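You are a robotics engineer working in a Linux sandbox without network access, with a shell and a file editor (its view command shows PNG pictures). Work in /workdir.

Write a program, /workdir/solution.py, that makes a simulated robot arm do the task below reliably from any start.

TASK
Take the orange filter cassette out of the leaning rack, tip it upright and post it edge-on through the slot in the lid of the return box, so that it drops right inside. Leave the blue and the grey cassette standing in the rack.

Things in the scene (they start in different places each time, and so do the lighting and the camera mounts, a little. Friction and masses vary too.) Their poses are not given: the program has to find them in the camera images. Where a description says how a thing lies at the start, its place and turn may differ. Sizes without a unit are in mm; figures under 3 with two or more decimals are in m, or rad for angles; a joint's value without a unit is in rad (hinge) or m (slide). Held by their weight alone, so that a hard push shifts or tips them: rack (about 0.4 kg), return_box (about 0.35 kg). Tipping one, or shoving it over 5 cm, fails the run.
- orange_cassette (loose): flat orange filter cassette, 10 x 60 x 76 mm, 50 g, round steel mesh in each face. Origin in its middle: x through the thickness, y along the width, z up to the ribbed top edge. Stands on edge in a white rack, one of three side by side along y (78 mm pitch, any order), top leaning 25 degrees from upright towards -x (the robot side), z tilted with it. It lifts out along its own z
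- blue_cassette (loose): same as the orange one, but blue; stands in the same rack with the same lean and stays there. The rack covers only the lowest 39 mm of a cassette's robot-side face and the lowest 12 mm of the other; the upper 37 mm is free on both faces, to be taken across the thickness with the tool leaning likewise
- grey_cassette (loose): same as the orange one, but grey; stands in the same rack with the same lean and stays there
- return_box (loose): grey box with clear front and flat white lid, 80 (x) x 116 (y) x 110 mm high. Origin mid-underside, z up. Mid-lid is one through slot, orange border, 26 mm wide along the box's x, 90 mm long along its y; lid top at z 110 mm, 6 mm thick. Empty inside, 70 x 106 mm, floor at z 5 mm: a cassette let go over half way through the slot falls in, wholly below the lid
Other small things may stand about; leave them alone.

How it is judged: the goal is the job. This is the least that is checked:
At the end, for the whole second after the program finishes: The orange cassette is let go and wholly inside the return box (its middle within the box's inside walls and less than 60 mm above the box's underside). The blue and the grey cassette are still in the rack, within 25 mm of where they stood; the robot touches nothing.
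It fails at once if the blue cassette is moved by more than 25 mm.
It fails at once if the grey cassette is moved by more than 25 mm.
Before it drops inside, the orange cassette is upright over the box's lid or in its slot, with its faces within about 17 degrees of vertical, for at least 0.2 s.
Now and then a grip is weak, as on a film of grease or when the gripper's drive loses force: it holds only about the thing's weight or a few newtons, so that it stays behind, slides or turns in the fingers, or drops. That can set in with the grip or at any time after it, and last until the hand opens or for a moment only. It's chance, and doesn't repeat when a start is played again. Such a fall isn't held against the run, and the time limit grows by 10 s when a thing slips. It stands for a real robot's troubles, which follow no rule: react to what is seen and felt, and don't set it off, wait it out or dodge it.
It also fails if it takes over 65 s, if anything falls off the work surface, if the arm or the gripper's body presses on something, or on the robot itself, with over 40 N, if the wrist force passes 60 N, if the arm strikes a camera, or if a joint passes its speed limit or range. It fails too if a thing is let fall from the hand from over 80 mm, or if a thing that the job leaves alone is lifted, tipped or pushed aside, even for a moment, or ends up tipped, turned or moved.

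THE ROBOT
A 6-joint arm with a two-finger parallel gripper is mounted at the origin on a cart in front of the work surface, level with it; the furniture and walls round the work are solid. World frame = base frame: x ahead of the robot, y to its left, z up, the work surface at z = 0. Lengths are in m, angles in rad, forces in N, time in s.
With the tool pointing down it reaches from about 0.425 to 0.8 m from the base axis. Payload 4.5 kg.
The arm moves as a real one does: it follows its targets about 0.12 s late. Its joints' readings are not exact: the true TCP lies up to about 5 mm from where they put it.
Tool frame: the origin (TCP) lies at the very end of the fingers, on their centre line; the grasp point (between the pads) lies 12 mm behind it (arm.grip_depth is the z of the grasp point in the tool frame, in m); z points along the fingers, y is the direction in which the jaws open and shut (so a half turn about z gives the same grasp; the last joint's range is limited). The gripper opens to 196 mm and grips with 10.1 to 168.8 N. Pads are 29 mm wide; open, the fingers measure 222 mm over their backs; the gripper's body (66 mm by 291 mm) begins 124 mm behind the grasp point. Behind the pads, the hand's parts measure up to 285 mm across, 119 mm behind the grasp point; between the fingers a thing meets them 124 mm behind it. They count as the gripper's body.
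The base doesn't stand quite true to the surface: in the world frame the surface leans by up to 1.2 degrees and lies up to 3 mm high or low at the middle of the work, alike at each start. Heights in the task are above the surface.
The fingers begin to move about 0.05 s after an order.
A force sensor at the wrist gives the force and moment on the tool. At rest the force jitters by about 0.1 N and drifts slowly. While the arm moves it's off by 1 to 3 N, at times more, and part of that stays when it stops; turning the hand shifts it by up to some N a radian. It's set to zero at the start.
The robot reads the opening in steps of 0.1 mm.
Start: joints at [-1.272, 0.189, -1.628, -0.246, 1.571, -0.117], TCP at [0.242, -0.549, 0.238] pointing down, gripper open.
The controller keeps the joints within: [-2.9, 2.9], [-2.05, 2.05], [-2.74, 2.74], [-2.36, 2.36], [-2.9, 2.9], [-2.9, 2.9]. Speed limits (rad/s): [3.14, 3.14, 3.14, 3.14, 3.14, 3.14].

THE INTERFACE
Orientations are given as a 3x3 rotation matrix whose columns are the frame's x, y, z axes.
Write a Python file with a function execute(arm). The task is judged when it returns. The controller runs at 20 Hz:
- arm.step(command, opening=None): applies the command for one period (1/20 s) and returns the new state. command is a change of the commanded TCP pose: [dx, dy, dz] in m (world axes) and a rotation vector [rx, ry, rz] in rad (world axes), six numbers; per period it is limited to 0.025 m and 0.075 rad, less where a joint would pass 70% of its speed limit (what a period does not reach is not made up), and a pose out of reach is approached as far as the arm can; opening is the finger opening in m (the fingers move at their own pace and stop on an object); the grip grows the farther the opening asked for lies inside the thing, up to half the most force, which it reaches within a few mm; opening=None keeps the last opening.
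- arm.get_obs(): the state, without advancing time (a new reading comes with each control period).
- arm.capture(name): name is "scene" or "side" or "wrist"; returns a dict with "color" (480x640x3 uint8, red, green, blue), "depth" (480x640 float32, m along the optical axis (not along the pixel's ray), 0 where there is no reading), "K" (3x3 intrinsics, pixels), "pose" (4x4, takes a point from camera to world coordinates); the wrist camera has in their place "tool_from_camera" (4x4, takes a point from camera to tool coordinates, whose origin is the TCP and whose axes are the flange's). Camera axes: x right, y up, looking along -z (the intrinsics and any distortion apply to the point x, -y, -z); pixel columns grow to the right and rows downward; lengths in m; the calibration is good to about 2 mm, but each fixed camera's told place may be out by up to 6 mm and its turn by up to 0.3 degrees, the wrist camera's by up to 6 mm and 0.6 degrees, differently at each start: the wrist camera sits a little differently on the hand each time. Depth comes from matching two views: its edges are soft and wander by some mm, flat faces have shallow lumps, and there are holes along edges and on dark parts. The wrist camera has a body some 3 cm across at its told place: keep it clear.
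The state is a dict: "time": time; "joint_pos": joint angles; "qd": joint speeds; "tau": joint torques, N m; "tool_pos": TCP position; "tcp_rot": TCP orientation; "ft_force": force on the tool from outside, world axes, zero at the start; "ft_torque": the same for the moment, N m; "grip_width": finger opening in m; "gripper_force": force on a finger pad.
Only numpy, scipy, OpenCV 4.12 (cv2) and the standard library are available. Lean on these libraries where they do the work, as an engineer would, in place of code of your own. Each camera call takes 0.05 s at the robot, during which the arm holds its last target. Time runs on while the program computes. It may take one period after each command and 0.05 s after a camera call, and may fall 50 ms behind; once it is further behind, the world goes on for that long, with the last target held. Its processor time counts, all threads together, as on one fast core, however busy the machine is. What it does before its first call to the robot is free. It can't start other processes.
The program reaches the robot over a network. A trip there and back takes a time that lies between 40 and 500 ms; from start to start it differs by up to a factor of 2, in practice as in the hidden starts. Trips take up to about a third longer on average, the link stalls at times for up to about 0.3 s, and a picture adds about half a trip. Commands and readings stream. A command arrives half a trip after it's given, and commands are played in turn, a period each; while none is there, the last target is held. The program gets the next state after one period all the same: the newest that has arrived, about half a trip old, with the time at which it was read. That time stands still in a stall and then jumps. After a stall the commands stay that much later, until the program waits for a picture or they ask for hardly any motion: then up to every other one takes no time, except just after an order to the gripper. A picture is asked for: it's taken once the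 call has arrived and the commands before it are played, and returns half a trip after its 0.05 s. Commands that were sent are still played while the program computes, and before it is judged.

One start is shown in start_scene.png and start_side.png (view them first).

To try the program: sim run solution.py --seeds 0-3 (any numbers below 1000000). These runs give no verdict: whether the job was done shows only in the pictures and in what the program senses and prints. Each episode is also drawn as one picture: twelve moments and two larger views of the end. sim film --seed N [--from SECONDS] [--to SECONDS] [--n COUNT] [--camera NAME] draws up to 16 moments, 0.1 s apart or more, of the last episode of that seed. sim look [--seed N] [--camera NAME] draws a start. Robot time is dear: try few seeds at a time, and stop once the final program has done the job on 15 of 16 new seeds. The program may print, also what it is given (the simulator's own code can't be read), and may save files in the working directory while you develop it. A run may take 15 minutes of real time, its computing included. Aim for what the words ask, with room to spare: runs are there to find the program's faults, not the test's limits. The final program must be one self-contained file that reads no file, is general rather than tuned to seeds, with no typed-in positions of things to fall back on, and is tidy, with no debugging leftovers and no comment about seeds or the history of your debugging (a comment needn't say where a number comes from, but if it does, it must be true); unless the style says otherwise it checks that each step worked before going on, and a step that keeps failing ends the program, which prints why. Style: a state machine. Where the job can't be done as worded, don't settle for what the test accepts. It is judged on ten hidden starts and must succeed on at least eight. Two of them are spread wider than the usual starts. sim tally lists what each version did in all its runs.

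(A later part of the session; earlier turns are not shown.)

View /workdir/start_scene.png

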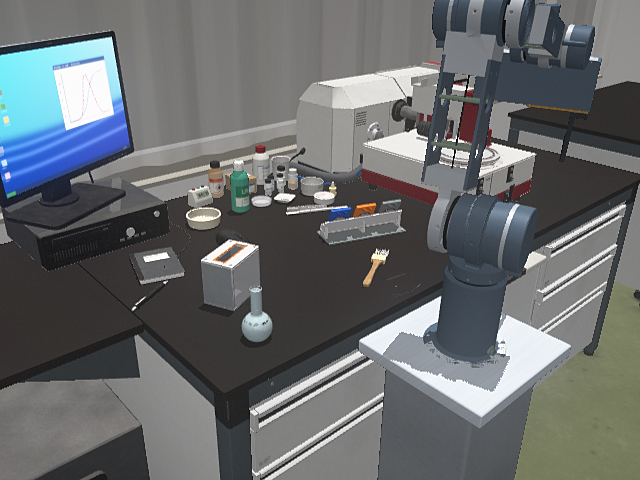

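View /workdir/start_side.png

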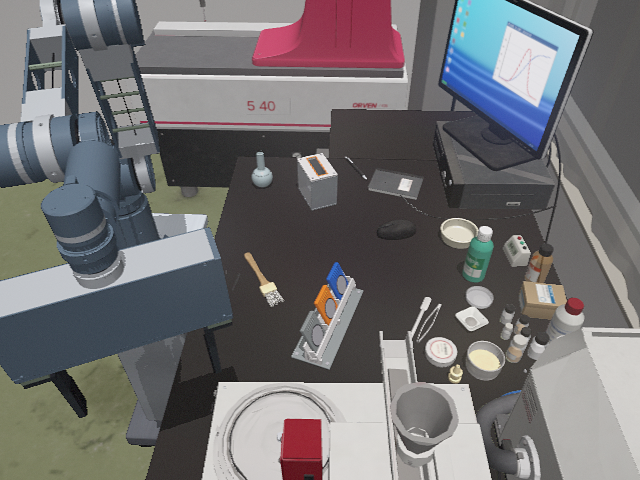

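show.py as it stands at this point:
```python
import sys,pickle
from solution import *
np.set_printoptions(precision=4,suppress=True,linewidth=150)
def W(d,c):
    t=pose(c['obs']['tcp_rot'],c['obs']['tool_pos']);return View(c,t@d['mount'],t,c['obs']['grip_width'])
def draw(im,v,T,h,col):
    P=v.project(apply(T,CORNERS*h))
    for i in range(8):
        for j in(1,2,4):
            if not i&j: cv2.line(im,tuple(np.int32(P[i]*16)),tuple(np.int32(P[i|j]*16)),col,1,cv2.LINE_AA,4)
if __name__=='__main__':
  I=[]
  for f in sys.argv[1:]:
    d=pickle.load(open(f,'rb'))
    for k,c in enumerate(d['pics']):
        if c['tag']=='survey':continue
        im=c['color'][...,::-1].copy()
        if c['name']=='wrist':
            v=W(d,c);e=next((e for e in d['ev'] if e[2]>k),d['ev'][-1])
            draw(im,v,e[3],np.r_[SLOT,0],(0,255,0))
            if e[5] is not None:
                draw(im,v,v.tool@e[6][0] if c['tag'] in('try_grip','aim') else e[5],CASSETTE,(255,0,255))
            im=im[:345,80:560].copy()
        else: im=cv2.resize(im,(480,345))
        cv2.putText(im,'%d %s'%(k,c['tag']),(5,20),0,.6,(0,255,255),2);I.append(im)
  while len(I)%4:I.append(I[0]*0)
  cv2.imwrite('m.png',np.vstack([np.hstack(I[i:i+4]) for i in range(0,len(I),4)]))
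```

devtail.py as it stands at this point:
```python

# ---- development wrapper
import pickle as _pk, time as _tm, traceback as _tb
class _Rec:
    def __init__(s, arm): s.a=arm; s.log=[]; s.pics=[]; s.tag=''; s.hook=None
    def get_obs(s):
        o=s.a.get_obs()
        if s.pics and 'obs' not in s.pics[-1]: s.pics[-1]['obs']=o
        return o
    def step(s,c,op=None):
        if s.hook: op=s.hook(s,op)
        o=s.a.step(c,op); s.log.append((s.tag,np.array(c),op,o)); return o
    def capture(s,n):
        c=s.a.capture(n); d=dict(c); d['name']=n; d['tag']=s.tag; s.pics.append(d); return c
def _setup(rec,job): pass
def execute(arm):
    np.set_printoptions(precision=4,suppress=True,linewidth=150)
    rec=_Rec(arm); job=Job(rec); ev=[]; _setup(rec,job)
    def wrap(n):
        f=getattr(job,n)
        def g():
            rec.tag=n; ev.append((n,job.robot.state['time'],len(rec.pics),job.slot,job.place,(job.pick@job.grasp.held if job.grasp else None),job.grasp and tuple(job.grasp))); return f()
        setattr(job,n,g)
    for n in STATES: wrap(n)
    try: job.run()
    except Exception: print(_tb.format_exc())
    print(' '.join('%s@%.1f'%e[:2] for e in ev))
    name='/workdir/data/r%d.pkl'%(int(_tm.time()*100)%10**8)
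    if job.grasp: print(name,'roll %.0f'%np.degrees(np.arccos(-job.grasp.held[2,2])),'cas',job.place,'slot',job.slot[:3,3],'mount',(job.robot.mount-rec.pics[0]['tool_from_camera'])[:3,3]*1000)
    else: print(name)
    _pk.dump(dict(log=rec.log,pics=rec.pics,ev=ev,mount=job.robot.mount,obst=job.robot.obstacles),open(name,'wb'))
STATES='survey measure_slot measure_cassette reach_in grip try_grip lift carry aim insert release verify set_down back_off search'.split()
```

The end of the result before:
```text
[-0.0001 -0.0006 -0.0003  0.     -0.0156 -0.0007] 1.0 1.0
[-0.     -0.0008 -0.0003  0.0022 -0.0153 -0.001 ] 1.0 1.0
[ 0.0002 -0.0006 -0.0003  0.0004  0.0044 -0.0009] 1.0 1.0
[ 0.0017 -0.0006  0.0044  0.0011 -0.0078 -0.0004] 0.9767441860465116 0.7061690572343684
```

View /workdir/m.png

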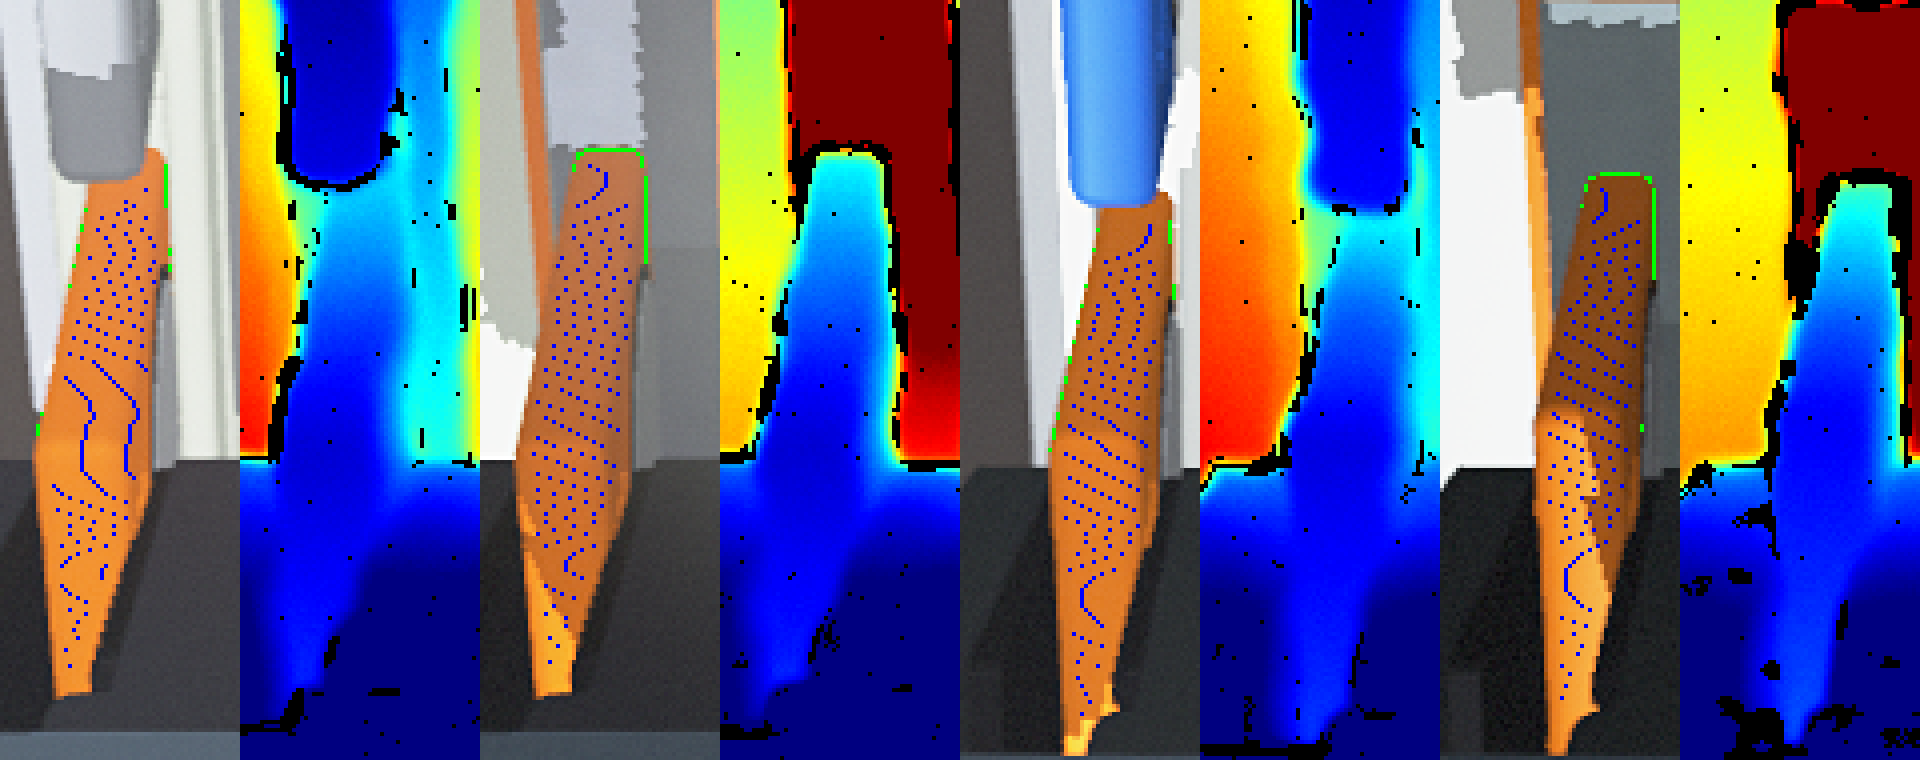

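```bash
cd /workdir; python3 -c "
from show import *
d=pickle.load(open('data/r21756260.pkl','rb'))
print([(round(o['time'],2),round(o['gripper_force'],1),round(o['grip_width']*1000,1)) for t,c,op,o in d['log'] if t in('carry','aim') and abs(o['gripper_force']-56)>1.5])
"; cat solution.py devtail.py > dev.py; sim run dev.py --seeds 3-6
```

```text
[(18.23, 15.1, 9.9), (18.28, 4.1, 9.9), (18.33, 3.3, 9.9), (18.38, 30.4, 9.8)]
seed 3: ran (27.15 s, 0.12 s of it while the program computed)
  peaks (forces smoothed over 0.04 s; joint_speed as a share of its limit): {'wrist_N': 3.11, 'joint_speed': 0.35}
  printed:
    Done after 25.7 s: the orange cassette is in the box.
    survey@0.0 measure_slot@0.0 measure_cassette@5.3 reach_in@9.3 grip@12.0 try_grip@12.8 lift@14.2 carry@15.8 aim@18.6 insert@19.8 release@22.6 verify@24.0
    /workdir/data/r21781862.pkl roll 15 cas [ 0.52   -0.2441  0.053 ] slot [0.4397 0.2995 0.1102] mount [ 0.3871 -0.317   4.2099]
seed 4: ran (23.16 s, 0.18 s of it while the program computed)
  peaks (forces smoothed over 0.04 s; joint_speed as a share of its limit): {'wrist_N': 3.32, 'joint_speed': 0.36}
  printed:
    Done after 21.7 s: the orange cassette is in the box.
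    survey@0.0 measure_slot@0.0 measure_cassette@4.1 reach_in@8.0 grip@10.3 try_grip@10.9 lift@12.1 carry@13.7 aim@15.6 insert@16.6 release@19.1 verify@20.3
    /workdir/data/r21781669.pkl roll 14 cas [ 0.6006 -0.0731  0.0545] slot [0.46   0.2042 0.1086] mount [-0.9599 -0.6322 -3.3066]
seed 5: ran (25.68 s, 0.17 s of it while the program computed)
  peaks (forces smoothed over 0.04 s; joint_speed as a share of its limit): {'wrist_N': 3.12, 'joint_speed': 0.35}
  printed:
    Done after 24.2 s: the orange cassette is in the box.
    survey@0.0 measure_slot@0.0 measure_cassette@4.7 reach_in@8.9 grip@11.5 try_grip@12.2 lift@13.6 carry@15.2 aim@17.4 insert@18.6 release@21.3 verify@22.6
    /workdir/data/r21781862.pkl roll 15 cas [ 0.5691 -0.2234  0.0542] slot [0.5708 0.1724 0.1102] mount [-4.0963 -2.2059 -0.7789]
seed 6: ran (25.5 s, 0.18 s of it while the program computed)
  peaks (forces smoothed over 0.04 s; joint_speed as a share of its limit): {'wrist_N': 3.11, 'joint_speed': 0.3}
  printed:
    Done after 24.1 s: the orange cassette is in the box.
    survey@0.0 measure_slot@0.0 measure_cassette@4.9 reach_in@8.8 grip@11.3 try_grip@12.0 lift@13.3 carry@14.9 aim@17.4 insert@18.5 release@21.2 verify@22.5
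    /workdir/data/r21781794.pkl roll 15 cas [ 0.5498 -0.1224  0.0545] slot [0.4878 0.3517 0.1112] mount [ 1.1005 -2.2326  5.6576]
seed 3 drawn, picture: /workdir/pics/film_8_3.png
seed 4 drawn, picture: /workdir/pics/film_8_4.png
seed 5 drawn, picture: /workdir/pics/film_8_5.png
seed 6 drawn, picture: /workdir/pics/film_8_6.png
4 run
```

```bash
cd /workdir; sed -i "s|name='/workdir/data/r%d.pkl'%(int(_tm.time()\*100)%10\*\*8)|name='/workdir/data/r%d_%d.pkl'%(int(_tm.time())%10**5,int(abs(rec.pics[0]['K'][0,2])*1e4)%1000)|" devtail.py
cat > drop.py <<'E'

def _setup(rec,job):
    st={'n':0,'left':12}
    def hook(r,op):
        if r.tag=='carry':
            st['n']+=1
        at=DROP0+int(abs(r.pics[0]['K'][0,2])*1e4)%DROPN
        if st['n']>=at and st['left']>0:
            if st['left']==12: print('drop at step',at,job.robot.target[:3,3])
            st['left']-=1
            if st['left']>8: return 0.014
        return op
    rec.hook=hook
E
(cat solution.py devtail.py drop.py; echo "DROP0,DROPN=16,10") > dev.py; sim run dev.py --seeds 3-5
```

```text
seed 3: ran (44.62 s, 0.33 s of it while the program computed)
  peaks (forces smoothed over 0.04 s; joint_speed as a share of its limit): {'wrist_N': 3.34, 'joint_speed': 0.5}
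  printed:
    drop at step 25 [ 0.5428 -0.026   0.1634]
    19.5 s, aim: the cassette has left the fingers
    Done after 43.1 s: the orange cassette is in the box.
    survey@0.0 measure_slot@0.0 measure_cassette@5.3 reach_in@9.4 grip@12.0 try_grip@12.8 lift@14.3 carry@15.8 aim@18.6 back_off@19.5 search@19.5 measure_cassette@21.5 reach_in@26.6 grip@29.1 try_grip@29.9 lift@31.3 carry@32.7 aim@35.5 insert@36.8 release@39.6 verify@41.0
    /workdir/data/r17875_479.pkl roll 50 cas [0.6869 0.0197 0.0037] slot [0.4407 0.2975 0.1109] mount [ 0.3871 -0.317   4.2099]
seed 4: ran (38.0 s, 0.35 s of it while the program computed)
  peaks (forces smoothed over 0.04 s; joint_speed as a share of its limit): {'wrist_N': 4.55, 'joint_speed': 0.5}
  printed:
    drop at step 25 [0.5144 0.1477 0.1813]
    16.2 s, aim: the cassette has left the fingers
    Done after 36.5 s: the orange cassette is in the box.
    survey@0.0 measure_slot@0.0 measure_cassette@4.1 reach_in@8.1 grip@10.3 try_grip@11.0 lift@12.2 carry@13.8 aim@15.7 back_off@16.2 search@16.2 measure_cassette@17.7 reach_in@21.4 grip@23.5 try_grip@24.2 lift@25.4 carry@26.8 aim@29.9 insert@30.9 release@33.3 verify@34.5
    /workdir/data/r17871_479.pkl roll 43 cas [0.5585 0.1124 0.0038] slot [0.4569 0.2043 0.108 ] mount [-0.9599 -0.6322 -3.3066]
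seed 5: ran (38.33 s, 0.45 s of it while the program computed)
  peaks (forces smoothed over 0.04 s; joint_speed as a share of its limit): {'wrist_N': 3.12, 'joint_speed': 0.35}
  printed:
    drop at step 25 [0.6065 0.0009 0.1731]
    18.2 s, aim: the cassette has left the fingers
    22.7 s, measure_cassette: no grasp on the cassette is free and within reach
    27.4 s, measure_cassette: no grasp on the cassette is free and within reach
    32.1 s, measure_cassette: no grasp on the cassette is free and within reach
    36.8 s, measure_cassette: no grasp on the cassette is free and within reach
    Giving up: 'measure_cassette' failed 4 times, last because no grasp on the cassette is free and within reach.
    survey@0.0 measure_slot@0.0 measure_cassette@4.7 reach_in@8.9 grip@11.5 try_grip@12.2 lift@13.6 carry@15.2 aim@17.4 back_off@18.2 search@18.2 measure_cassette@19.9 search@22.7 measure_cassette@24.6 search@27.4 measure_cassette@29.2 search@32.1 measure_cassette@33.9
    /workdir/data/r17875_479.pkl roll 15 cas [0.674  0.0183 0.0047] slot [0.5701 0.1734 0.111 ] mount [-4.0963 -2.2059 -0.7789]
seed 3 drawn, picture: /workdir/pics/film_11_3.png
seed 4 drawn, picture: /workdir/pics/film_11_4.png
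seed 5 drawn, picture: /workdir/pics/film_11_5.png
3 run
```

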